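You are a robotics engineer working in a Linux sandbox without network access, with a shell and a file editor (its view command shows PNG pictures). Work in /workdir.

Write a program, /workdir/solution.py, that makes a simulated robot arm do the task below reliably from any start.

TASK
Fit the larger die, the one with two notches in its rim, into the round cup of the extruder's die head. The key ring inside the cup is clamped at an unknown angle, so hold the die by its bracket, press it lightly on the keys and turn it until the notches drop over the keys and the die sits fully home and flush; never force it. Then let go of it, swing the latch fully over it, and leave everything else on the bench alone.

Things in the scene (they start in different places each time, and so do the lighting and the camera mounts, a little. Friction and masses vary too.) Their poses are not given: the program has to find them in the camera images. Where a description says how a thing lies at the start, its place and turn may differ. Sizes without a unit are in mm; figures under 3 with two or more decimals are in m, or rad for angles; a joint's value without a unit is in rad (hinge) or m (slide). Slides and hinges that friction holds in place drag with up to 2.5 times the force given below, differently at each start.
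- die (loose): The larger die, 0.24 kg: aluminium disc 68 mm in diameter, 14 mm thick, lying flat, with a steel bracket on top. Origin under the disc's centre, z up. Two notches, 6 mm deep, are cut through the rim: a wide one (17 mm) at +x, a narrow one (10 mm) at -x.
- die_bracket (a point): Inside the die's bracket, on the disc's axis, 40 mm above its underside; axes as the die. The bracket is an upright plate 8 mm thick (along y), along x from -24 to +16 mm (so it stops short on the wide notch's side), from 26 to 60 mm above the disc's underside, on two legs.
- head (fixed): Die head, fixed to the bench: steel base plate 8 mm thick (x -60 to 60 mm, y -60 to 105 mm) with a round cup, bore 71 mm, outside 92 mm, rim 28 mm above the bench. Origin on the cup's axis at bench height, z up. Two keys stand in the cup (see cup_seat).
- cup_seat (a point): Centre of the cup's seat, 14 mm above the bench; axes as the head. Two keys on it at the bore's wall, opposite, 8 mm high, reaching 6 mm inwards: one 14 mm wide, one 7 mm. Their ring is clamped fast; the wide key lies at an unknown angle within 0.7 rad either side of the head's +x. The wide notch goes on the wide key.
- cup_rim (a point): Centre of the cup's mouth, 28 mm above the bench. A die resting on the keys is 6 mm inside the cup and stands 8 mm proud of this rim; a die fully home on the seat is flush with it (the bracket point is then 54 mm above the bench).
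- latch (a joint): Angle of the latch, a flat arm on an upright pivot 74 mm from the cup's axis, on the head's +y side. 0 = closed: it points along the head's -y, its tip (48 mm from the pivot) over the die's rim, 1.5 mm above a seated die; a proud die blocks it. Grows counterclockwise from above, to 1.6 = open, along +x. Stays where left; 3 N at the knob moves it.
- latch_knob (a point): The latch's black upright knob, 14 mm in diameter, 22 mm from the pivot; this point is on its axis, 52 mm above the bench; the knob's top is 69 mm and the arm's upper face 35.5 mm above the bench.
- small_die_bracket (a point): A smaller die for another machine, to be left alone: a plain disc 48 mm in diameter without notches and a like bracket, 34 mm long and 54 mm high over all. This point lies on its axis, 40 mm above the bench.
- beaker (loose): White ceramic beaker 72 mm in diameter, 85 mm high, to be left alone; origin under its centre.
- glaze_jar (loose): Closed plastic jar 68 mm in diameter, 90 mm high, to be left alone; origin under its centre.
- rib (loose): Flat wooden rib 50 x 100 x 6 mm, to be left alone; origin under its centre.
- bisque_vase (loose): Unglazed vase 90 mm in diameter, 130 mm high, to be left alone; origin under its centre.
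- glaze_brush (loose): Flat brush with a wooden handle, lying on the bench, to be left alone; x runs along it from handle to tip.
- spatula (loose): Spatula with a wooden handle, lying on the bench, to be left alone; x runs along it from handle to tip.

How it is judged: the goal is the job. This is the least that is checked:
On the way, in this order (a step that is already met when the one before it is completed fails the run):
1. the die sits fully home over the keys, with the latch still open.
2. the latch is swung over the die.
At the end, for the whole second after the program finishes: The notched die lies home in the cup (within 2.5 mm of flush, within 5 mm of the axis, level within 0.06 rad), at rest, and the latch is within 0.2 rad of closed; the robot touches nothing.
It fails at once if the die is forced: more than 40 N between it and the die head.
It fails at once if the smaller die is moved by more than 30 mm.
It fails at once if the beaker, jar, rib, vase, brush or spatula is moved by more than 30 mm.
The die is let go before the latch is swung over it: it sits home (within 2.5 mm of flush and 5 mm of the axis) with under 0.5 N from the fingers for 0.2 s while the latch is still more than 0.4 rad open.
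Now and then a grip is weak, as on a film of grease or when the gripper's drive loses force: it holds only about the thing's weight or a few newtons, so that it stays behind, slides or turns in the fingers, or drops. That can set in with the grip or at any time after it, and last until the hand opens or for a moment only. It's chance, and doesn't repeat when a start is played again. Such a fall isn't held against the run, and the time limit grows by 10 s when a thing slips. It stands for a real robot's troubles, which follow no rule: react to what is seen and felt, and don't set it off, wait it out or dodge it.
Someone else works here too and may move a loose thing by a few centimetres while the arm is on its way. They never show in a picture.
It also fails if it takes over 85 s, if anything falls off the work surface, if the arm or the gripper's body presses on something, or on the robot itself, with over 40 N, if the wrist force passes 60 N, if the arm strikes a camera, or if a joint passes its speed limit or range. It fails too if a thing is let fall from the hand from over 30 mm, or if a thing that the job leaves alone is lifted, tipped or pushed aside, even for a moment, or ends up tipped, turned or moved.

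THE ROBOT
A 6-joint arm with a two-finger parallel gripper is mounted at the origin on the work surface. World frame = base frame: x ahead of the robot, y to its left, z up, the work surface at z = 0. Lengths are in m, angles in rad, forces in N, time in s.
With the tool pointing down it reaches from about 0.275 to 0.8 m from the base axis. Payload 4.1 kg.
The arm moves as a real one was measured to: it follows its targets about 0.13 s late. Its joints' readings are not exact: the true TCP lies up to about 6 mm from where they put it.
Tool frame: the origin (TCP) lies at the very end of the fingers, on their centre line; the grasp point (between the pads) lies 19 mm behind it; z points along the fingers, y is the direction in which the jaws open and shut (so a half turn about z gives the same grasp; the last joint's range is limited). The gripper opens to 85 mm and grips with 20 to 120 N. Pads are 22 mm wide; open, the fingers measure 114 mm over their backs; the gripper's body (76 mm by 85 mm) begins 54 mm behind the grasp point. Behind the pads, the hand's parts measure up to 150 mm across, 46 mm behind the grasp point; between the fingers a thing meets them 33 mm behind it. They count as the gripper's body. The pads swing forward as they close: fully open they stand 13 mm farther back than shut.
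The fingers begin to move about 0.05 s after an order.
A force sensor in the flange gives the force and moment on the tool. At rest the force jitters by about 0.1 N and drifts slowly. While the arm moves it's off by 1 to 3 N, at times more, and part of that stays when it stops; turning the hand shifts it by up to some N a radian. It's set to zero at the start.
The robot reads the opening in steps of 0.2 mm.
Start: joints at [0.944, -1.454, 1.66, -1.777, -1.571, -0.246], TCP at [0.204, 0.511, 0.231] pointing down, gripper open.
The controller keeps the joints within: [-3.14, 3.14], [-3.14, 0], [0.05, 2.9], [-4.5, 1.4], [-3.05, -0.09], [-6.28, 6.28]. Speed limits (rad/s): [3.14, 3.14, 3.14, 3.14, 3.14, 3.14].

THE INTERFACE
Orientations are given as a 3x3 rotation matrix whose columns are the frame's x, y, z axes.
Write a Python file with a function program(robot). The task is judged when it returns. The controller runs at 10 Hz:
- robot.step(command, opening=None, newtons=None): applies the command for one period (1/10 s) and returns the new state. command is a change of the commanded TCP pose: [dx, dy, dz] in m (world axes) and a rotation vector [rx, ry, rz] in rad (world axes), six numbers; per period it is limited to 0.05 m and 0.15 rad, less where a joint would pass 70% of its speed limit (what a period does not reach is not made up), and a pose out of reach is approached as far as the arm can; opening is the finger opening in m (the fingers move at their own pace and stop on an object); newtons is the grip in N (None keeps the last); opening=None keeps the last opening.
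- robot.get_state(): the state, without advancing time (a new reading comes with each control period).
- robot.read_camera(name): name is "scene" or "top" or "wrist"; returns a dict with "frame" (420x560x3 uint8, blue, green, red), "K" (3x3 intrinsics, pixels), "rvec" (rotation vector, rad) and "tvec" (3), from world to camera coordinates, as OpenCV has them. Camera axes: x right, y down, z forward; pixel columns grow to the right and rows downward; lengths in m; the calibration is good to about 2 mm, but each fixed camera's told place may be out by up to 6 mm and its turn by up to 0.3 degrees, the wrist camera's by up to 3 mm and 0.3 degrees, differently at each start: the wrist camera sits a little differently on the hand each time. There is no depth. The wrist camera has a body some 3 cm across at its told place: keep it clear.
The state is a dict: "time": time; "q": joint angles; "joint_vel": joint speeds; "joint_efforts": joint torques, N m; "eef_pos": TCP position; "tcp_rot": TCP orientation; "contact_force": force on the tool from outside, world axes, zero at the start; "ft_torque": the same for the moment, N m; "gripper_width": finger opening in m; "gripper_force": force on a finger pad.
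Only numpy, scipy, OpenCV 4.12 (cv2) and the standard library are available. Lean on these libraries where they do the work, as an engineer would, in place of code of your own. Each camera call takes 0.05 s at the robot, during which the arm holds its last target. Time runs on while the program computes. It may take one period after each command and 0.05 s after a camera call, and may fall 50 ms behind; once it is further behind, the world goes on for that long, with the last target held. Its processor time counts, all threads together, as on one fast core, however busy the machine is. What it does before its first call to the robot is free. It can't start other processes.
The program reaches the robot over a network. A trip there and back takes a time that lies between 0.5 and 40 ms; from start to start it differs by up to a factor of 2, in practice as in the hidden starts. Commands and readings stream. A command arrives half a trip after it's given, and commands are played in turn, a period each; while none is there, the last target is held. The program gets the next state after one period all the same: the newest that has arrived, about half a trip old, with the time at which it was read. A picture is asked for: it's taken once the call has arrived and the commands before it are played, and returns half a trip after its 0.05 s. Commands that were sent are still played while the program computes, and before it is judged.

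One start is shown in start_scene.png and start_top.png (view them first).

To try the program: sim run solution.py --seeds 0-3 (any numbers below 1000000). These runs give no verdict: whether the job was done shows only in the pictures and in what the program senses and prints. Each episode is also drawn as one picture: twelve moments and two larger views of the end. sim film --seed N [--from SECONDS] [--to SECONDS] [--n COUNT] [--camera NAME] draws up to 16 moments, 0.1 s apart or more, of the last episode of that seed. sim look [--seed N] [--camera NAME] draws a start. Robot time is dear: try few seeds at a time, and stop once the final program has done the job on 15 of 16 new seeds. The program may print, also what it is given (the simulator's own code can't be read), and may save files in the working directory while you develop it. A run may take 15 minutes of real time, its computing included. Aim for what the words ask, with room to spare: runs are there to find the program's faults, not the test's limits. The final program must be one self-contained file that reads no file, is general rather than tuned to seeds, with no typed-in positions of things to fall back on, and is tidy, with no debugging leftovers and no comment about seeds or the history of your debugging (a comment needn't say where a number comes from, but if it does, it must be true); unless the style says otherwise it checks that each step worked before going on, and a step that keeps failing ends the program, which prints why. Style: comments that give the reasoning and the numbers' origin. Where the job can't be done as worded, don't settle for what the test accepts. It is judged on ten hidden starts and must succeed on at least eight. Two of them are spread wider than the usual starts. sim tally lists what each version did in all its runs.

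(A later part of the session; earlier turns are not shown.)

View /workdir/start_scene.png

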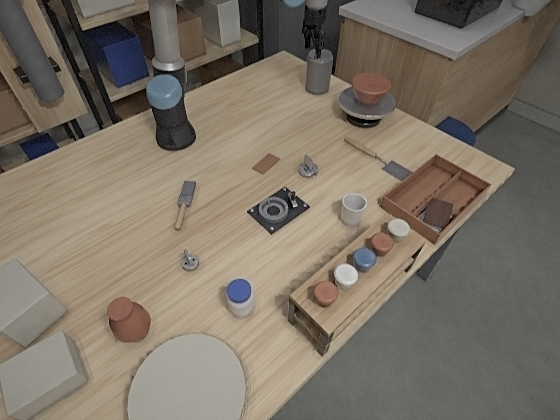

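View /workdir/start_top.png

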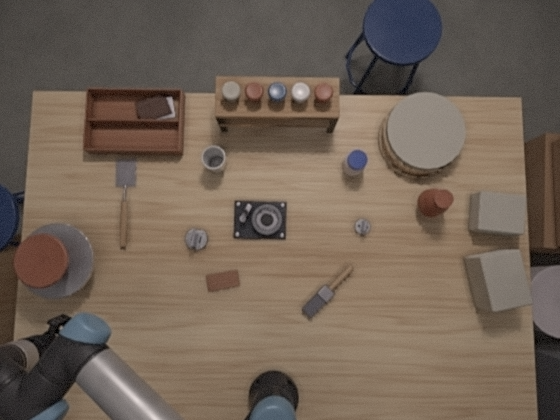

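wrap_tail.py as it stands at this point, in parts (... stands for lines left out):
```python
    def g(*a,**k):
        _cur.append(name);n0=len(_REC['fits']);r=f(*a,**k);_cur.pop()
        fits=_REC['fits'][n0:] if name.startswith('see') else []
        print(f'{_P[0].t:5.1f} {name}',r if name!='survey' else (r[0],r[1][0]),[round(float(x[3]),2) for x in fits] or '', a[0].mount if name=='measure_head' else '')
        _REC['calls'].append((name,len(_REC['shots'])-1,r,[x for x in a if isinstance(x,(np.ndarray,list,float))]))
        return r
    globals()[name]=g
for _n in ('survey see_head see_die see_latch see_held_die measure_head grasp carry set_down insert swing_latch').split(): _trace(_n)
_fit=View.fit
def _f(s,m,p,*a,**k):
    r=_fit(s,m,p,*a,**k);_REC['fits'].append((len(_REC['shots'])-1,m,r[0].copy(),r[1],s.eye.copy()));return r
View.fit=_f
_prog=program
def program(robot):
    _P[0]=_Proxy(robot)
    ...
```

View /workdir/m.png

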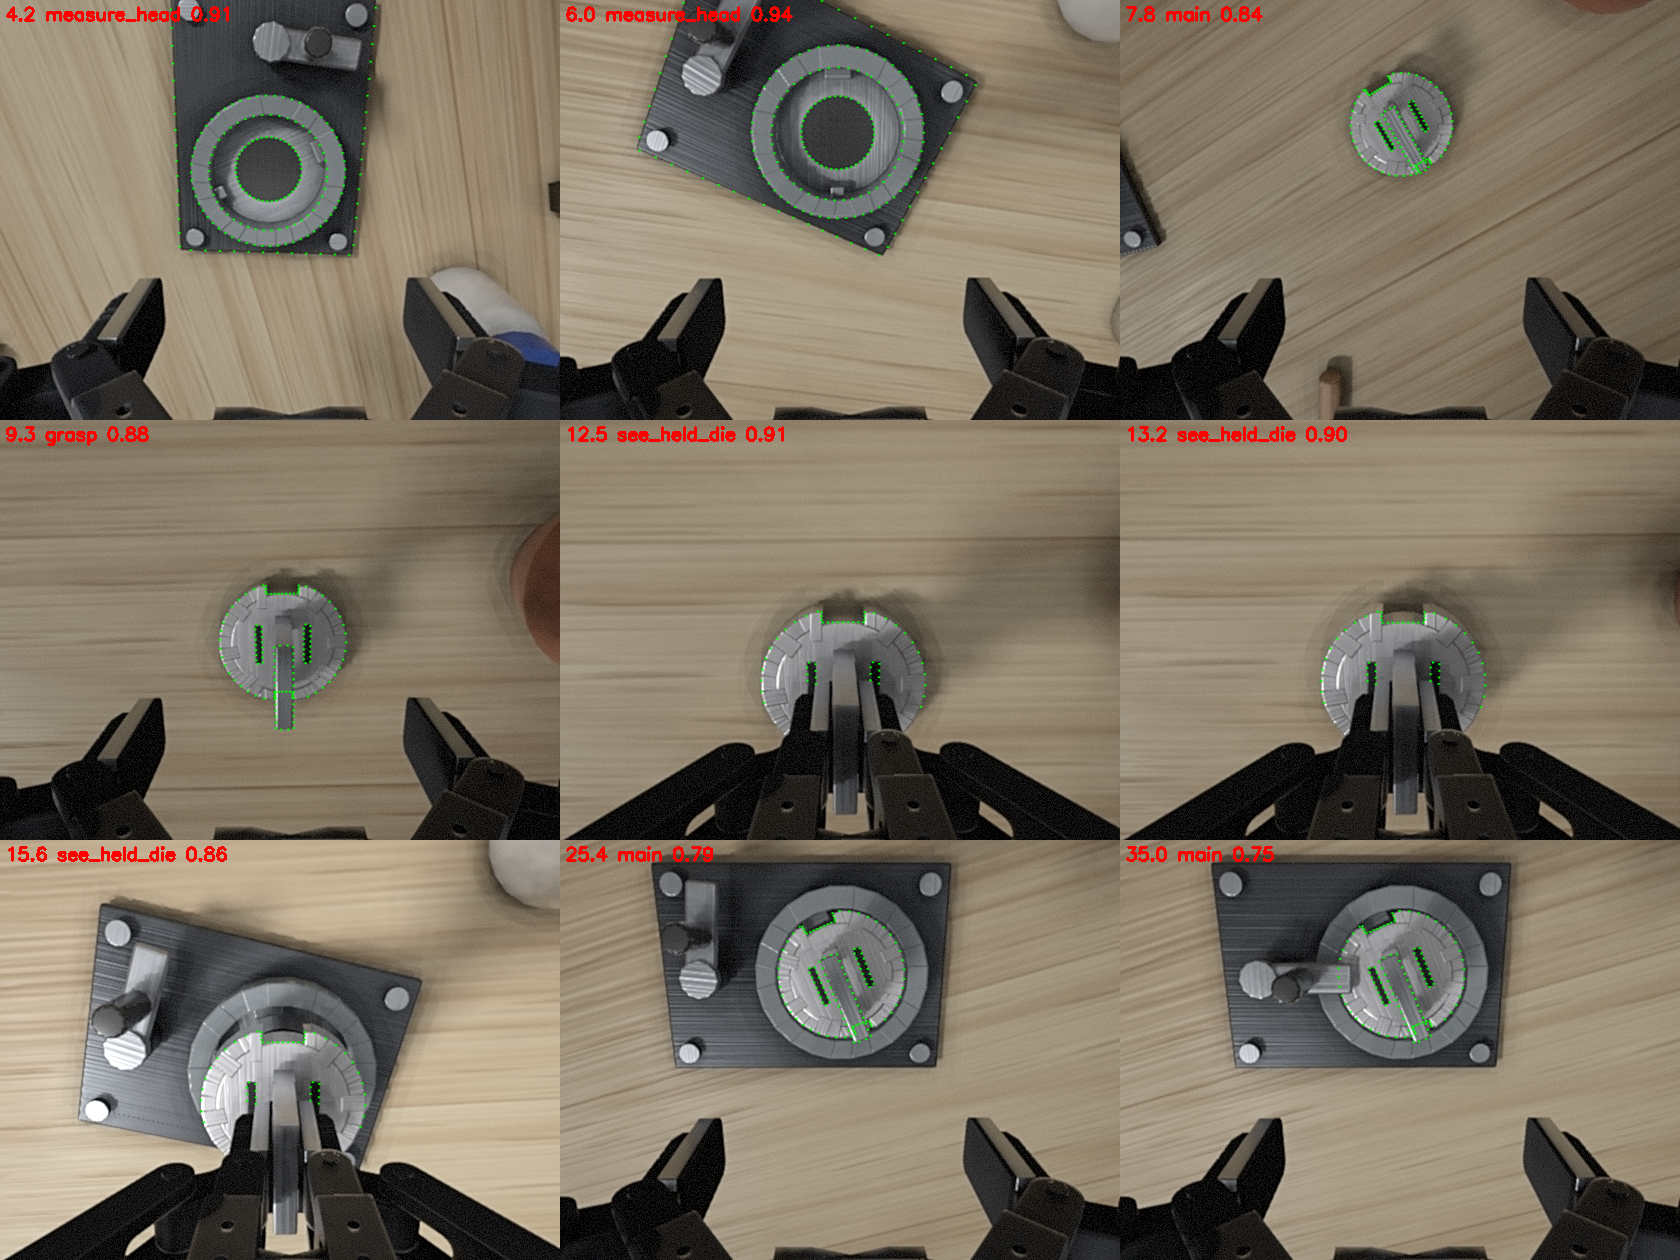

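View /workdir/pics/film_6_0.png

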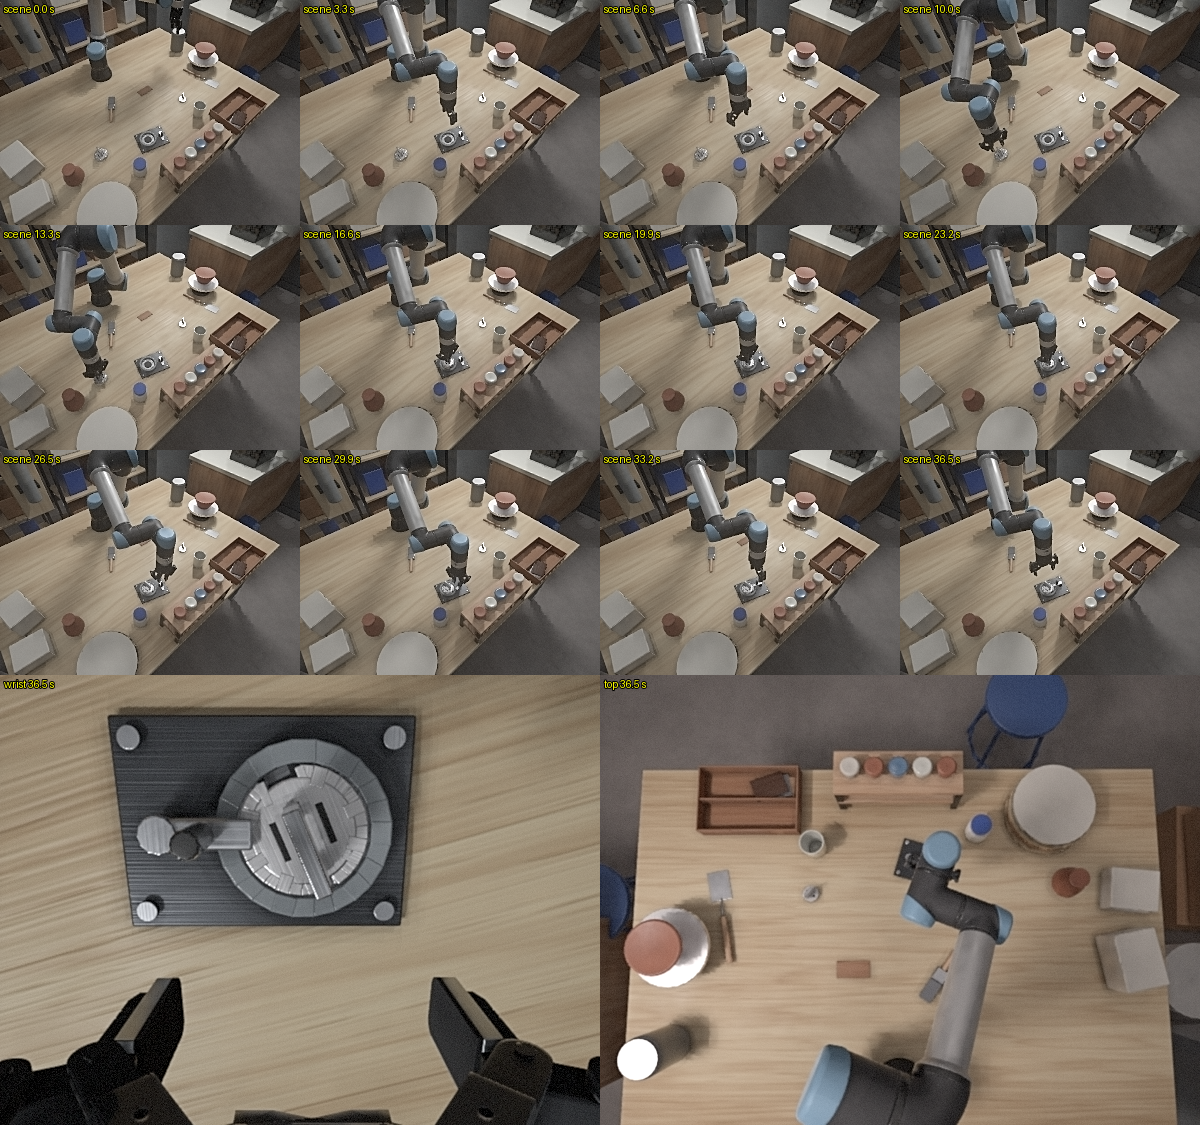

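```bash
cd /workdir; mkdir -p looks; for s in $(seq 10 45); do f=$(sim look --seed $s --camera top | awk '{print $2}'); cp $f looks/$s.png; done; python3 -c "
import cv2,numpy as np
im=[cv2.imread(f'looks/{i}.png')[120:320,80:500].copy() for i in range(10,46)]
for i,x in enumerate(im): cv2.putText(x,str(i+10),(2,195),0,.6,(0,0,255),2)
cv2.imwrite('m.png',np.vstack([np.hstack(im[i*4:i*4+4]) for i in range(9)]))"
```

View /workdir/m.png

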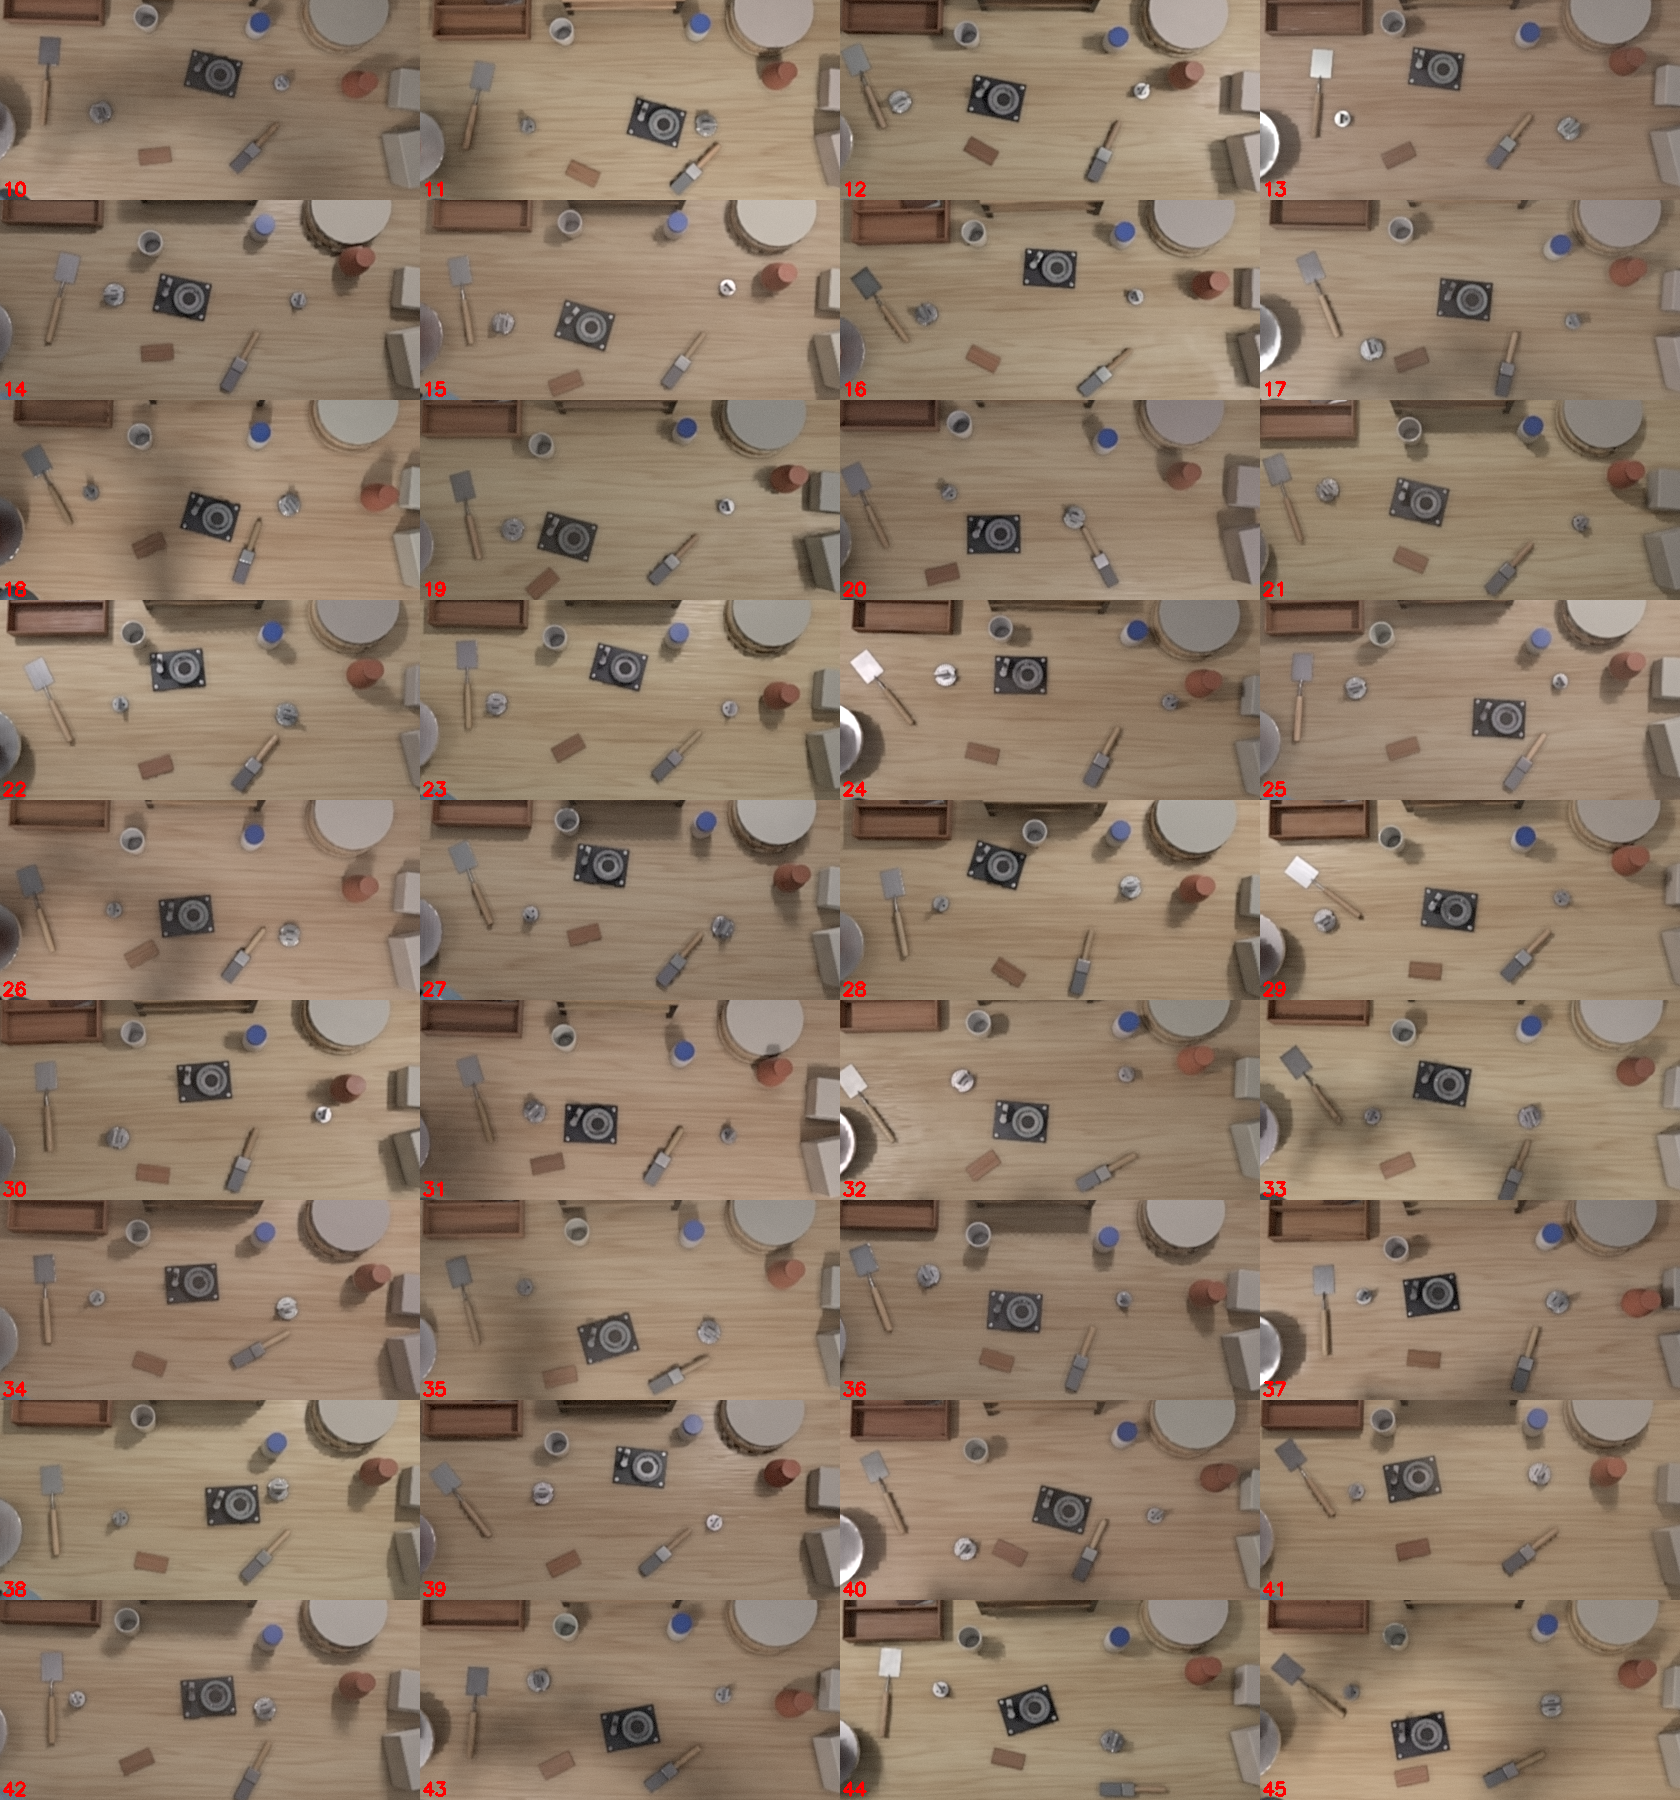

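```bash
cd /workdir; cp solution.py v1.py; python3 - <<'E'
s=open('solution.py').read()
def rep(a,b):
    global s
    assert s.count(a)==1,a
    s=s.replace(a,b)
def between(a,b,new):
    global s
    i=s.index(a);j=s.index(b,i) if b else len(s)
    s=s[:i]+new+s[j:]
rep("from scipy.optimize","from scipy.ndimage import maximum_filter\nfrom scipy.optimize")
between("# Heights above the bench","class Failed",'''# From the task's description; heights are above the bench.
PLATE_Z, SEAT_Z, KEY_Z, RIM_Z = 8 * MM, 14 * MM, 22 * MM, 28 * MM
DISC_TOP = 14 * MM
PIVOT = np.array([0.0, 74 * MM, 0.0])
KNOB_ARM, KNOB_RADIUS = 22 * MM, 7 * MM
KEY_RANGE = 0.75      # 0.7 rad and a margin

TRAVEL_Z = 0.15       # fingertips above the tallest loose thing, the 130 mm vase
LOOK_Z = 0.11         # above the 90 mm jar, which may stand next to the head
CARRY_Z = 0.10        # the die's underside, clear of the jar, the beaker and the knob
KNOB_Z = 0.052        # fingertips on the knob (35.5 to 69 mm), clear of the pivot's cap
HOVER = 0.075         # fingertips over the die's underside: 15 mm above the bracket
GRASP = 0.032         # the same when holding it: the pads are on the plate (26 to 60 mm)
SLIDE = 0.028         # so this is how far the die can slide down before it falls

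OPEN, AJAR = 0.085, 0.045     # ajar leaves 18 mm on either side of the bracket
SOFT_N, GRIP_N = 20, 60       # the least grip there is, and one that holds the die firmly
PRESS_N = 6.0                 # "lightly": above the sensor's 1 to 3 N of error, far below 40 N
# In contact the force was measured to grow by 10 N per commanded mm, and it is felt about 2.5
# periods after the command. So 0.3 mm a period overshoots by 8 N at most, and 0.8 mm by 20 N.
FEEL_STEP, CREEP_STEP = 0.3 * MM, 0.8 * MM
TRIES = 4


''')
rep('''def at_height(''','''def rotation(poses):
    return Rotation.from_euler("ZYX", poses[..., 3:]).as_matrix()


def distance(a, b):
    """Distance along the bench."""
    return np.hypot(a[0] - b[0], a[1] - b[1])


def at_height(''')
between("# Sizes are the task's","KEYS =",'''# Sizes are the task's, except these, which were measured in wrist pictures: the dark hole in the
# seat, the slots in the die's face, the latch's width, the height at which the plate's outline
# appears, and the 0.1 to 0.3 mm that the cup's facets add to its radii.
HEAD = np.vstack([box(-60, 60, -60, 105, 6.5, spacing=5), circle(46.3, 28), circle(35.6, 28),
                  circle(20.8, 14, spacing=1.5)])
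''')
rep('''    poses = np.asarray(poses)
    turn = np.swapaxes(Rotation.from_euler("ZYX", poses[..., 3:]).as_matrix(), -1, -2)
''','''    turn = np.swapaxes(rotation(poses), -1, -2)
''')
rep("DISC = DISC[abs(DISC[:, 0, 1]) > 9.5 * MM]","DISC = DISC[abs(DISC[:, 0, 1]) > 9.5 * MM]      # less the notches")
rep('''"""0 to 1, so that many faint edges count for more than one glint."""''','''"""0 to 1, half at 6 % a pixel, so that many faint edges count for more than one glint."""''')
between("    # The head is a dark plate","    u, v = np",'''    def greyness(plan):
        """0 for the colour of the bench's wood, 1 for less than 40 % of its warmth."""
        warmth = np.log(plan[..., 2] / plan[..., 0])
        return np.clip((0.8 - warmth / np.median(warmth)) / 0.4, 0, 1)

    # The head is a dark plate on a light bench, with a lighter cup off its centre. Glare can
    # take the darkness away, but leaves the plate grey.
    light = plans[0].mean(2)
    dark = np.clip((0.75 - light / np.median(light)) / 0.35, 0, 1) + 0.5 * greyness(plans[0])
''')
between("    score = 0\n","    places = []",'''    score = cv2.filter2D(greyness(plans[0]) + greyness(plans[1]), -1, pattern)
''')
between("def see_head","def see_latch",'''def see_head(view, guess):
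    """The empty head, within 21 mm and 0.15 rad of the guess, or None."""
    grid = span(21 * MM, 1.5 * MM)
    pose = view.best(HEAD[::2], varied(guess, x=grid, y=grid))
    pose = view.best(HEAD, varied(pose, z=span(9 * MM, 3 * MM), yaw=span(0.15, 0.015)))
    pose, share = view.fit(HEAD, pose, reaches=(8, 5, 3, 2))
    return pose if share > 0.6 else None        # true fits reach about 0.9


def slot_darkness(view, die):
    """How much darker than the face beside it the die's better seen slot is, from 0 to 1."""
    def light(y):
        return np.median(sample(view.colour, view.edges(line((-9, y), (9, y), 14), die)[0][None]))

    return max(1 - light(13 * side) / light(17.5 * side) for side in (-1, 1))


def see_die(view, near, heights, reach):
    """The die, within reach of a point, its underside at about one of the heights, or None."""
    grid, nudge = span(reach, 1.5 * MM), span(1.5 * MM, 1.5 * MM)
    fits = []
    for z in heights:
        # Round rims give the places. The cup and the beaker have rims of nearly the same size,
        # so the two best are tried, and only what also shows the dark slots counts.
        poses = varied(level_pose(at_height(near, z), 0.0), x=grid, y=grid)
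        scores = view.scores(DISC, poses).reshape(len(grid), -1)
        peaks = np.where(scores == maximum_filter(scores, 9), scores, 0).ravel()
        for rim in poses[np.argsort(-peaks)[:2]]:
            pose = view.best(DIE[::2], varied(rim, x=nudge, y=nudge, yaw=span(np.pi, 0.05)))
            pose, share = view.fit(DIE, pose)
            if slot_darkness(view, pose) > 0.25:
                fits.append((pose, share))
    if not fits:
        return None
    pose = max(fits, key=lambda fit: fit[1])[0]

    # Only the unequal notches and the bracket's short end tell the two half turns apart.
    level = view.best(np.vstack([NOTCHES, BRACKET]), varied(pose, yaw=[0, np.pi]))
    level, share = view.fit(DIE, level, reaches=(3, 2))

    # A fallen die may lean on something. That leaves its face looking much the same but moves
    # the bracket, so it is tilted about the face, and believed only if it then fits much better.
    poses = varied(pose, yaw=[0, np.pi], pitch=span(0.4, 0.04), roll=span(0.4, 0.04))
    poses[:, :3] += DISC_TOP * (UP - rotation(poses) @ UP)
    leaning, leaning_share = view.fit(DIE, view.best(DIE, poses), free=range(6))
    if leaning_share > max(share + 0.08, 0.5) and np.hypot(*leaning[4:]) > 0.06:
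        return leaning
    return level if share > 0.5 else None       # true fits reach about 0.8


def see_held_die(view, guess):
    """The die in the fingers, or None if it is gone or hangs askew.

    Between flat pads it can slide only down, up and along the bracket.
    """
    along = np.outer(span(10 * MM, MM), [*heading(guess[3]), 0, 0, 0])
    poses = np.vstack([varied(guess + shift, z=span(SLIDE, 2 * MM)) for shift in along])
    pose, share = view.fit(HELD_DIE, view.best(HELD_DIE, poses), reaches=(3, 2, 2))
    return pose if share > 0.6 and slot_darkness(view, pose) > 0.25 else None


''')
rep('''    """The latch's angle."""''','''    """The latch's angle, from the tip of its arm and the top of its knob."""''')
between("class Arm:",None,'''class Arm:
    """The robot with its commanded pose, since it takes only changes of that pose."""

    def __init__(self, robot):
        self.robot = robot
        self.state = robot.get_state()
        self.pos = np.array(self.state["eef_pos"])
        self.yaw = self.read_yaw()
        self.start = self.pos, self.yaw
        self.mount = np.zeros(3)        # the camera's true place less its told one, hand axes
        self.bias = np.zeros(6)

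    def read_yaw(self):
        x_axis = np.array(self.state["tcp_rot"])[:, 0]
        return np.arctan2(x_axis[1], x_axis[0])

    def nearest(self, yaw):
        """The same direction by the shorter way, unless that nears the last joint's 6.28 rad."""
        yaw = self.yaw + wrap(yaw - self.yaw)
        return yaw if abs(yaw) < 4.5 else wrap(yaw)

    def step(self, shift=(0.0, 0.0, 0.0), turn=0.0, opening=None, newtons=GRIP_N):
        self.state = self.robot.step([*shift, 0.0, 0.0, turn], opening, newtons)
        self.pos = self.pos + shift
        self.yaw += turn

    def wait(self, periods, opening=None, newtons=GRIP_N):
        for _ in range(periods):
            self.step(opening=opening, newtons=newtons)

    def move(self, pos, yaw=None, speed=0.35, opening=None, stop=None):
        """Go in a straight line, easing in and out. Returns False if stop() cut it short."""
        shift, turn = pos - self.pos, 0.0 if yaw is None else yaw - self.yaw
        swing = wrap(np.arctan2(pos[1], pos[0]) - np.arctan2(self.pos[1], self.pos[0]))
        # The peak speed is 1.5 times the mean. It must stay under the controller's limits for
        # the hand's turn (1.5 rad/s) and the last joint (2.2 rad/s), or motion would be lost.
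        seconds = 1.5 * max(np.linalg.norm(shift) / speed, abs(turn) / 1.4, abs(turn - swing) / 1.9)
        u = np.linspace(0, 1, max(3, int(np.ceil(10 * seconds))) + 1)
        for part in np.diff(u * u * (3 - 2 * u)):
            self.step(part * shift, part * turn, opening)
            if stop and stop():
                return False
        return True

    def rise(self, z):
        if self.pos[2] < z - MM:
            self.move(at_height(self.pos, z))

    def withdraw(self):
        """Go back to the start, where the arm hides nothing from the fixed cameras."""
        self.rise(self.start[0][2])
        self.move(*self.start)
        self.wait(3)

    def look(self):
        """A wrist picture at rest: the lag leaves about 0.1 mm of a move after 0.4 s."""
        self.wait(4)
        return View(self.robot.read_camera("wrist"), rot_z(self.yaw) @ self.mount)

    def look_at(self, point, yaw, z, back=0.045):
        """Look from nearly straight above: the camera is 72 mm ahead, so the hand stands back."""
        self.move(at_height(point, z) - back * heading(yaw), yaw, opening=OPEN)
        view = self.look()
        if np.linalg.norm(self.state["eef_pos"] - self.pos) > MM:     # it was out of reach
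            self.pos = np.array(self.state["eef_pos"])
            self.yaw += wrap(self.read_yaw() - self.yaw)
        return view

    def wrench(self):
        """Force and moment since the last tare."""
        return np.concatenate([self.state["contact_force"], self.state["ft_torque"]]) - self.bias

    def tare(self):
        """Every move leaves the sensor some N off, so it is zeroed at rest before each touch."""
        readings = []
        for _ in range(3):
            self.step()
            readings.append(self.wrench())
        self.bias = self.bias + np.mean(readings[1:], 0)

    def lower(self, z, speed=0.05):
        """Go down to z. If something is in the way, back off from it and return False."""
        self.tare()
        if self.move(at_height(self.pos, z), speed=speed, stop=lambda: self.wrench()[2] > PRESS_N):
            return True
        self.step([0.0, 0.0, self.state["eef_pos"][2] + 2 * MM - self.pos[2]])
        return False

    def holding(self):
        """The fingers are about as far apart as the 8 mm bracket is thick."""
        return 0.004 < self.state["gripper_width"] < 0.013

    def release(self):
        self.wait(5, opening=AJAR)


# ---------------------------------------------------------------------------------------------
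# Finding the parts

@dataclass
class Head:
    pose: np.ndarray
    key_yaw: float      # the wide key's direction in the world


def measure_head(arm, guess):
    """The head and its keys from two pictures, which also give the camera's mount; or None."""
    arm.mount[:] = 0
    angles = span(KEY_RANGE, 0.01)
    first_yaw = guess[3] + np.pi / 2
    view = arm.look_at(guess, first_yaw, LOOK_Z + 0.02, back=0.02)
    first = see_head(view, guess)
    if first is None:
        return None
    key_scores = view.scores(KEYS, varied(first, yaw=angles))

    # The second picture is taken with the hand turned as it will be with the die in the cup.
    yaw = first[3] + angles[key_scores.argmax()]
    view = arm.look_at(first, yaw, LOOK_Z)
    pose = see_head(view, first)
    if pose is None:
        return None
    key_scores += view.scores(KEYS, varied(pose, yaw=angles))

    # An error in the mount turns with the hand while the cup stays put, which gives it away.
    arm.mount[:2] = np.linalg.solve((rot_z(first_yaw) - rot_z(yaw))[:2, :2], (pose - first)[:2])
    if np.linalg.norm(arm.mount) > 8 * MM:      # well beyond 3 mm and 0.3 degrees on each axis
        return None
    pose[:3] += rot_z(yaw) @ arm.mount
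    return Head(pose, pose[3] + angles[key_scores.argmax()])


def find_parts(arm):
    """The measured head, and the places where the die is most likely to be."""
    for _ in range(2):
        guess, places = survey(arm.robot)
        head = measure_head(arm, guess)
        if head is not None:
            return head, places
        arm.withdraw()
    raise Failed("the die head was not recognised")


def find_die(arm, head, places):
    """Look for the die at each place in turn, and then wherever the fixed cameras suggest."""
    def all_places():
        yield from places
        arm.withdraw()
        yield from survey(arm.robot)[1]
        yield head.pose[:3]

    for place in all_places():
        arm.rise(TRAVEL_Z)
        view = arm.look_at(place, np.arctan2(place[1], place[0]), TRAVEL_Z)
        # Near the head, a fallen die may lie on any of its levels. The reach allows for the
        # few centimetres by which it may have been moved or have skidded.
        near_head = distance(place, head.pose) < 0.14
        levels = np.array([0.0, PLATE_Z, SEAT_Z, KEY_Z, RIM_Z] if near_head else [0.0])
        die = see_die(view, place, head.pose[2] + levels, 0.066)
        if die is not None:
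            return die
    raise Failed("the die was not found")


def inspect(arm, head):
    """Look at the head with an empty hand: the die's pose (or None) and the latch's angle."""
    arm.rise(LOOK_Z)
    view = arm.look_at(head.pose, head.pose[3], LOOK_Z)
    die = see_die(view, head.pose, head.pose[2] + np.array([SEAT_Z, KEY_Z]), 0.012)
    return die, see_latch(view, head.pose)


def is_home(die, head):
    """Level, on the axis and flush; on the keys it would be 8 mm higher."""
    return (die is not None and np.hypot(*die[4:]) < 0.06 and distance(die, head.pose) < 4 * MM
            and abs(die[2] - head.pose[2] - SEAT_Z) < 2.5 * MM)


# ---------------------------------------------------------------------------------------------
# Handling the die. Its "offset" is the centre of its underside from the fingertips, in axes
# turned by the hand's yaw.

def held_offset(arm):
    view = arm.look()
    die = see_held_die(view, level_pose(arm.pos - GRASP * UP, arm.yaw)) if arm.holding() else None
    return None if die is None else rot_z(-arm.yaw) @ (die[:3] - arm.pos)


def grasp(arm, die):
    """Take the die by its bracket, camera on the wide notch's side. Returns whether it holds."""
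    def above(die):
        bracket = die[:3] + rotation(die) @ (0.045 * UP)      # the middle of the gripped part
        return bracket + (HOVER - 0.045) * UP

    # Someone may have moved the die, so the hand goes down only when a look from just above the
    # bracket finds it where it was expected. It turns up high, where it can't sweep anything.
    for _ in range(TRIES):
        arm.move(at_height(above(die), TRAVEL_Z if arm.pos[2] > LOOK_Z + MM else LOOK_Z),
                 arm.nearest(die[3]), opening=AJAR)
        arm.move(above(die))
        expected, die = die, see_die(arm.look(), die, [die[2]], 0.045)
        if die is None:
            return False
        if distance(die, expected) < 6 * MM and abs(wrap(die[3] - expected[3])) < 0.2:
            break
        arm.rise(TRAVEL_Z)
    else:
        return False
    arm.move(above(die), arm.nearest(die[3]))
    if not arm.lower(arm.pos[2] - HOVER + GRASP):
        return False
    # The pads swing down as they close and press the die on what it lies on, so close softly.
    arm.wait(6, opening=0.0, newtons=SOFT_N)
    return arm.holding()


def set_down(arm, lowest):
    """Creep down until the die rests on something, or the hand is at its lowest, and let go."""
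    arm.wait(2)
    arm.tare()
    while arm.pos[2] > lowest and arm.wrench()[2] < PRESS_N and arm.holding():
        arm.step(-CREEP_STEP * UP)
    arm.release()


def carry(arm, goal, yaw):
    """Take the die to a goal, over all that stands on the bench. Returns False if it fell."""
    def fell():
        return not arm.holding()

    high = max(goal[2], arm.pos[2]) if distance(goal, arm.pos) < 0.02 else CARRY_Z + GRASP
    return (arm.move(at_height(arm.pos, high), stop=fell)
            and arm.move(at_height(goal, high), yaw, stop=fell)
            and arm.move(goal, speed=0.25, stop=fell))


def put_back(arm, spot):
    """Put a badly held die back on its spot on the bench, where it will lie flat again."""
    if arm.holding() and carry(arm, spot + (GRASP + SLIDE + 4 * MM) * UP, arm.yaw):
        set_down(arm, spot[2] + GRASP - 8 * MM)


def lift(arm, spot):
    """Lift the die 15 mm, from where a fall is harmless, to see that it comes along."""
    before = held_offset(arm)
    arm.move(arm.pos + 15 * MM * UP)
    offset = held_offset(arm)
    if offset is None:
        put_back(arm, spot)
    elif before is not None and np.linalg.norm(offset - before) > 2.5 * MM:
        set_down(arm, arm.pos[2] - 16 * MM + before[2] - offset[2])
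        return None
    return offset


def centre_over_cup(arm, head, offset):
    """Bring the die to just above the rim. Returns its offset, or None if it is badly held.

    It is turned 0.2 rad short of the keys' direction as seen, four times the notches' play, so
    that it is sure to land on the keys and the turn is sure to take it over them.
    """
    yaw = head.key_yaw - 0.2

    def hand(gap):
        return head.pose[:3] + (RIM_Z + gap) * UP - rot_z(yaw) @ offset

    # The first stop is high enough for a die that has slid down on the way not to hit the rim.
    if not carry(arm, hand(SLIDE + 4 * MM), yaw):
        return None
    for gap in (8 * MM, 2 * MM):
        offset = held_offset(arm)
        if offset is None:
            return None
        arm.move(at_height(hand(gap), arm.pos[2]))
        if not arm.lower(hand(gap)[2]):
            return None
    return offset


def press_step(arm, shift=np.zeros(3), turn=0.0):
    """One period of a move that keeps pressing down with PRESS_N and gives way sideways.

    The gains take out half and a third of a force error each period, as much as the lag bears.
    Sideways, 4 N are let pass for friction and the sensor's error.
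    """
    force = arm.wrench()[:3]
    side = np.hypot(*force[:2])
    give = min(0.03 * MM * (side - 4), FEEL_STEP) / side if side > 4 else 0.0
    rise = np.clip(0.05 * MM * (force[2] - PRESS_N), -FEEL_STEP, CREEP_STEP)
    arm.step(shift + [give * force[0], give * force[1], rise], turn)


def press_search(arm, moves):
    """Make small moves with the die pressed on something until it drops; returns if it did.

    When the force fades, the moves pause and the hand follows the die down, so that an opening
    is not overrun. A moment of 0.25 N m (8 N at the rim, where friction gives under 0.1 N m)
    means that the die has slid down in the fingers and is caught by the keys.
    """
    level = arm.state["eef_pos"][2]

    def dropped():
        return (arm.state["eef_pos"][2] < level - 2 * MM or abs(arm.wrench()[5]) > 0.25
                or not arm.holding())

    for shift, turn in moves:
        while arm.wrench()[2] < 0.55 * PRESS_N and not dropped():
            press_step(arm)
        if dropped():
            return True
        press_step(arm, shift, turn)
    return False


def spiral():
    """Moves of 0.5 mm out to 3.5 mm, the coils 1.5 mm apart so as not to miss the bore's play."""
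    pitch = 1.5 * MM
    radii = np.sqrt(np.arange(0, (3.5 * MM) ** 2, 0.5 * MM * pitch / np.pi))
    points = [radius * heading(2 * np.pi * radius / pitch) for radius in radii]
    return [(shift, 0.0) for shift in np.diff(points, axis=0)]


def sweep(arm, head, offset):
    """Turns about the die's axis: twice over the keys as seen, then over their whole range.

    At 0.012 rad a period the notches' play of 0.1 rad lasts eight periods, well over the lag.
    """
    for goal in (head.key_yaw + 0.15, head.key_yaw - 0.15,
                 head.pose[3] + KEY_RANGE, head.pose[3] - KEY_RANGE):
        while abs(goal - arm.yaw) > 0.001:
            turn = np.clip(goal - arm.yaw, -0.012, 0.012)
            yield (rot_z(arm.yaw) - rot_z(arm.yaw + turn)) @ offset, turn


def insert(arm, head, offset):
    """Press the die on the keys, turn it until it drops and follow it down to the seat.

    Returns False if it did not even enter the cup. Whether it is home is checked once it is let
    go, because a die that slides in the fingers feels just like one that goes down.
    """
    def height():
        return arm.state["eef_pos"][2] + offset[2] - head.pose[2]

    def touch():
        """Go down to the next thing that bears the die, and say which level is nearest."""
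        while arm.wrench()[2] < 0.75 * PRESS_N and height() > SEAT_Z - 3 * MM and arm.holding():
            press_step(arm)
        return min((SEAT_Z, KEY_Z, RIM_Z), key=lambda z: abs(z - height()))

    arm.wait(1)
    arm.tare()
    level = touch()
    if level == RIM_Z and press_search(arm, spiral()):
        level = touch()
    if level == KEY_Z and press_search(arm, sweep(arm, head, offset)):
        level = touch()
    return level != RIM_Z


def fit_die(arm, head, places):
    """Get the die home and let go of it, grasping afresh after a slip. Returns the latch angle."""
    die = find_die(arm, head, places)
    spot = die[:3]
    for _ in range(TRIES + 1):
        trouble, die = try_die(arm, head, die, spot), None
        place = np.array(arm.state["eef_pos"])
        arm.release()
        if trouble is None:
            die, latch = inspect(arm, head)
            if is_home(die, head):
                return latch
            trouble = "it is not home"
        print(f"Taking the die again: {trouble}.")
        if die is None:
            die = find_die(arm, head, [place])
        if abs(die[2] - head.pose[2]) < 4 * MM and np.hypot(*die[4:]) < 0.06:
            spot = die[:3]
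    raise Failed("the die would not go home")


def try_die(arm, head, die, spot):
    """One try at taking the die into the cup. Returns what went wrong, if anything did."""
    if not grasp(arm, die):
        return "the grasp missed"
    offset = lift(arm, spot)
    if offset is None:
        return "it slipped when lifted"
    offset = centre_over_cup(arm, head, offset)
    if offset is None:
        put_back(arm, spot)
        return "it slipped on the way"
    if not insert(arm, head, offset):
        put_back(arm, spot)
        return "it did not enter the cup"
    return None


# ---------------------------------------------------------------------------------------------
# The latch

def swing_latch(arm, head, angle):
    """Straddle the knob and push it round with one pad, up to the latch's stop.

    The hand turns with the latch. As the knob is not gripped, it is free to slide along the pad,
    and an error in the pivot's place builds up no force.
    """
    gap = 0.028                     # 7 mm of room on either side of the knob
    lead = gap / 2 - KNOB_RADIUS
    pivot = head.pose[:3] + rot_z(head.pose[3]) @ PIVOT

    def hand(angle, lead):
        yaw = head.pose[3] + angle - np.pi / 2
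        return pivot + rot_z(yaw) @ [KNOB_ARM, -lead, KNOB_Z], yaw

    def push(angle, goal, rate, limit):
        while angle > goal and np.hypot(*arm.wrench()[:2]) < limit:
            angle -= rate
            pos, yaw = hand(angle, lead)
            arm.step(pos - arm.pos, yaw - arm.yaw)
        return angle

    pos, yaw = hand(angle, 0.0)
    arm.move(at_height(pos, LOOK_Z - 0.02), yaw, opening=gap)
    arm.wait(2)
    if not arm.lower(pos[2]):
        return
    arm.tare()
    arm.move(*hand(angle, lead), speed=0.02)
    # The latch drags with up to 7.5 N, and the turn shifts the sensor by as much again.
    angle = push(angle, 0.2, 0.06, 20)
    if angle <= 0.2:
        # Zeroed under that drag, the sensor tells the stop by a few N. 0.015 rad is 0.3 mm.
        arm.tare()
        angle = push(angle, -0.15, 0.015, 5)
    arm.move(*hand(angle, 0.0))


def close_latch(arm, head, angle):
    for _ in range(TRIES):
        swing_latch(arm, head, angle)
        die, angle = inspect(arm, head)
        if abs(angle) < 0.08:
            if not is_home(die, head):
                raise Failed("the latch is closed, but the die is not seen home under it")
            return
    raise Failed(f"the latch stays {angle:.2f} rad open")


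def program(robot):
    arm = Arm(robot)
    try:
        head, places = find_parts(arm)
        latch = fit_die(arm, head, places)
        close_latch(arm, head, latch)
        print("The die is home and the latch is closed.")
    except Failed as reason:
        print(f"Stopped: {reason}.")
''')
open('solution.py','w').write(s)
w=open('wrap_tail.py').read().replace("measure_head grasp carry set_down insert swing_latch","measure_head grasp held_offset put_back set_down press_search insert swing_latch")
w=w.replace("[round(float(x[3]),2) for x in fits] or ''","[round(float(x[3]),2) for x in fits[-2:]] or '',_SD[-1:] if 'die' in name else ''")
w=w.replace("_prog=program","_SD=[];_sd=slot_darkness\ndef slot_darkness(v,d):\n    r=_sd(v,d)\n    if r>.25:_SD.append(round(float(r),2))\n    return r\n_prog=program")
open('wrap_tail.py','w').write(w)
E
cat > t.py <<'E'
import solution as S
from solution import *
import pickle,glob,time,ana
np.set_printoptions(precision=4,suppress=True,linewidth=150)
_fit=View.fit
def f(s,*a,**k):
    r=_fit(s,*a,**k);print(f'{r[1]:.2f}/{slot_darkness(s,r[0]):.2f}',end=' ');return r
View.fit=f
for f in sorted(glob.glob('data/ex1*')):
    D=pickle.load(open(f,'rb'));h=D['h'];c=D['c'][0];r=[]
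    for i in (0,2):
        t=time.time();v=View(D['shots'][i][1]);p=see_die(v,np.array([h[1],h[2],0]),[0,.008,.014,.022,.028],.066);print(' NEG',p,round(time.time()-t,3))
    for i in (3,4,5):
        t=time.time();v=View(D['shots'][i][1]);p=see_die(v,np.array([c[1],c[2],0]),[0],.066);print(' die',p,round(time.time()-t,3))
D=ana.load('0')
for n,d,t,tag,st in D['shots']:
    if tag=='see_held_die':
        v=View(d,np.array([.0021,.0007,0]));R=st['tcp_rot'];t=time.time();p=see_held_die(v,level_pose(st['eef_pos']-GRASP*UP,np.arctan2(R[1,0],R[0,0])));print(p,time.time()-t,_fit(v,HELD_DIE,p,range(5),(2,2)))
# survey on the top pictures alone
class R:
    def read_camera(s,n): return dict(D['shots'][0][1],frame=im)
ims=[]
for i in range(10,46):
    im=cv2.imread(f'looks/{i}.png');h,pl=survey(R());v=View(R().read_camera(0));im=im.copy()
    for u in v.edges(HEAD[:114],h)[0]: cv2.circle(im,tuple(np.round(u).astype(int)),1,(0,255,0),-1)
    for k,p in enumerate(pl): cv2.putText(im,str(k),tuple(v.project(p).astype(int)+[10,0]),0,.6,(0,0,255),2)
    ims.append(im[120:320,80:500])
cv2.imwrite('m.png',np.vstack([np.hstack(ims[i*4:i*4+4]) for i in range(9)]))
E
python3 t.py
```

View /workdir/m.png

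```text
0.28/-0.01 0.27/0.57 0.27/-0.01 0.38/0.40 0.38/0.43 0.26/-0.01 0.44/0.53 0.35/0.00 0.43/0.53 0.33/-0.01 0.41/0.54 0.45/0.54  NEG None 0.819
0.35/0.03 0.35/0.02 0.31/0.49 0.35/0.01 0.38/0.03 0.32/-0.01 0.41/0.58 0.28/0.00 0.40/0.58 0.28/-0.01 0.41/0.58 0.46/0.03  NEG None 0.821
0.84/0.80 0.33/0.07 0.83/0.80 0.87/0.81  die [ 0.5456 -0.3389  0.0015 -0.0155  0.      0.    ] 0.189
0.82/0.79 0.29/-0.12 0.82/0.79 0.83/0.79  die [ 0.5457 -0.3395  0.002  -0.0127  0.      0.    ] 0.206
0.73/0.69 0.31/0.00 0.74/0.69 0.75/0.69  die [ 0.5493 -0.3413  0.0015 -0.029   0.      0.    ] 0.201
0.35/-0.04 0.36/0.46 0.41/0.54 0.39/-0.02 0.45/0.53 0.36/0.01 0.48/0.53 0.37/-0.02 0.47/0.53 0.34/-0.01 0.48/0.53 0.48/0.53  NEG None 0.776
0.28/0.54 0.35/-0.01 0.38/0.08 0.34/0.02 0.34/0.06 0.35/-0.02 0.47/0.57 0.36/-0.00 0.31/0.25 0.46/0.56 0.48/0.57 0.49/0.54  NEG None 0.815
0.82/0.77 0.33/0.20 0.82/0.77 0.89/0.77  die [ 0.5397 -0.4022  0.0007  0.369   0.      0.    ] 0.206
0.82/0.76 0.24/0.17 0.82/0.76 0.85/0.76  die [ 0.5398 -0.4023  0.0014  0.3707  0.      0.    ] 0.206
0.73/0.72 0.31/0.03 0.72/0.72 0.75/0.72  die [ 0.544  -0.4046  0.0009  0.3783  0.      0.    ] 0.199
0.24/-0.01 0.23/0.36 0.29/0.48 0.34/0.01 0.36/0.46 0.35/0.00 0.39/0.49 0.33/-0.00 0.40/0.49 0.29/0.01 0.39/0.49 0.42/0.49  NEG None 0.804
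0.22/0.23 0.33/0.28 0.33/0.01 0.20/-0.01 0.42/0.49 0.27/-0.00 0.38/0.49 0.23/-0.00 0.41/0.49 0.29/-0.00 0.40/0.49 0.40/0.49  NEG None 0.802
0.80/0.57 0.31/-0.06 0.78/0.57 0.82/0.57  die [ 0.5701 -0.3807  0.0022  1.3154  0.      0.    ] 0.183
0.62/0.58 0.25/0.14 0.62/0.58 0.60/0.58  die [ 0.5703 -0.3809  0.0025  1.3128  0.      0.    ] 0.187
0.85/0.59 0.26/0.10 0.85/0.59 0.84/0.60  die [ 0.5708 -0.3853  0.0027  1.3185  0.      0.    ] 0.18
0.91/0.77 [ 0.548  -0.3389  0.0038 -0.0073  0.      0.    ] 0.017271041870117188 (array([ 0.5484, -0.3389,  0.0037, -0.0068, -0.022 ,  0.    ]), np.float64(0.9047619047619048))
0.90/0.78 [ 0.5478 -0.3388  0.0186 -0.0068  0.      0.    ] 0.0162813663482666 (array([ 0.5479, -0.3388,  0.0185, -0.0075, -0.0069,  0.    ]), np.float64(0.9238095238095239))
0.85/0.75 [ 0.639  -0.0989  0.0508 -0.0618  0.      0.    ] 0.01625990867614746 (array([ 0.6391, -0.0989,  0.0508, -0.0611, -0.008 ,  0.    ]), np.float64(0.8857142857142857))
```

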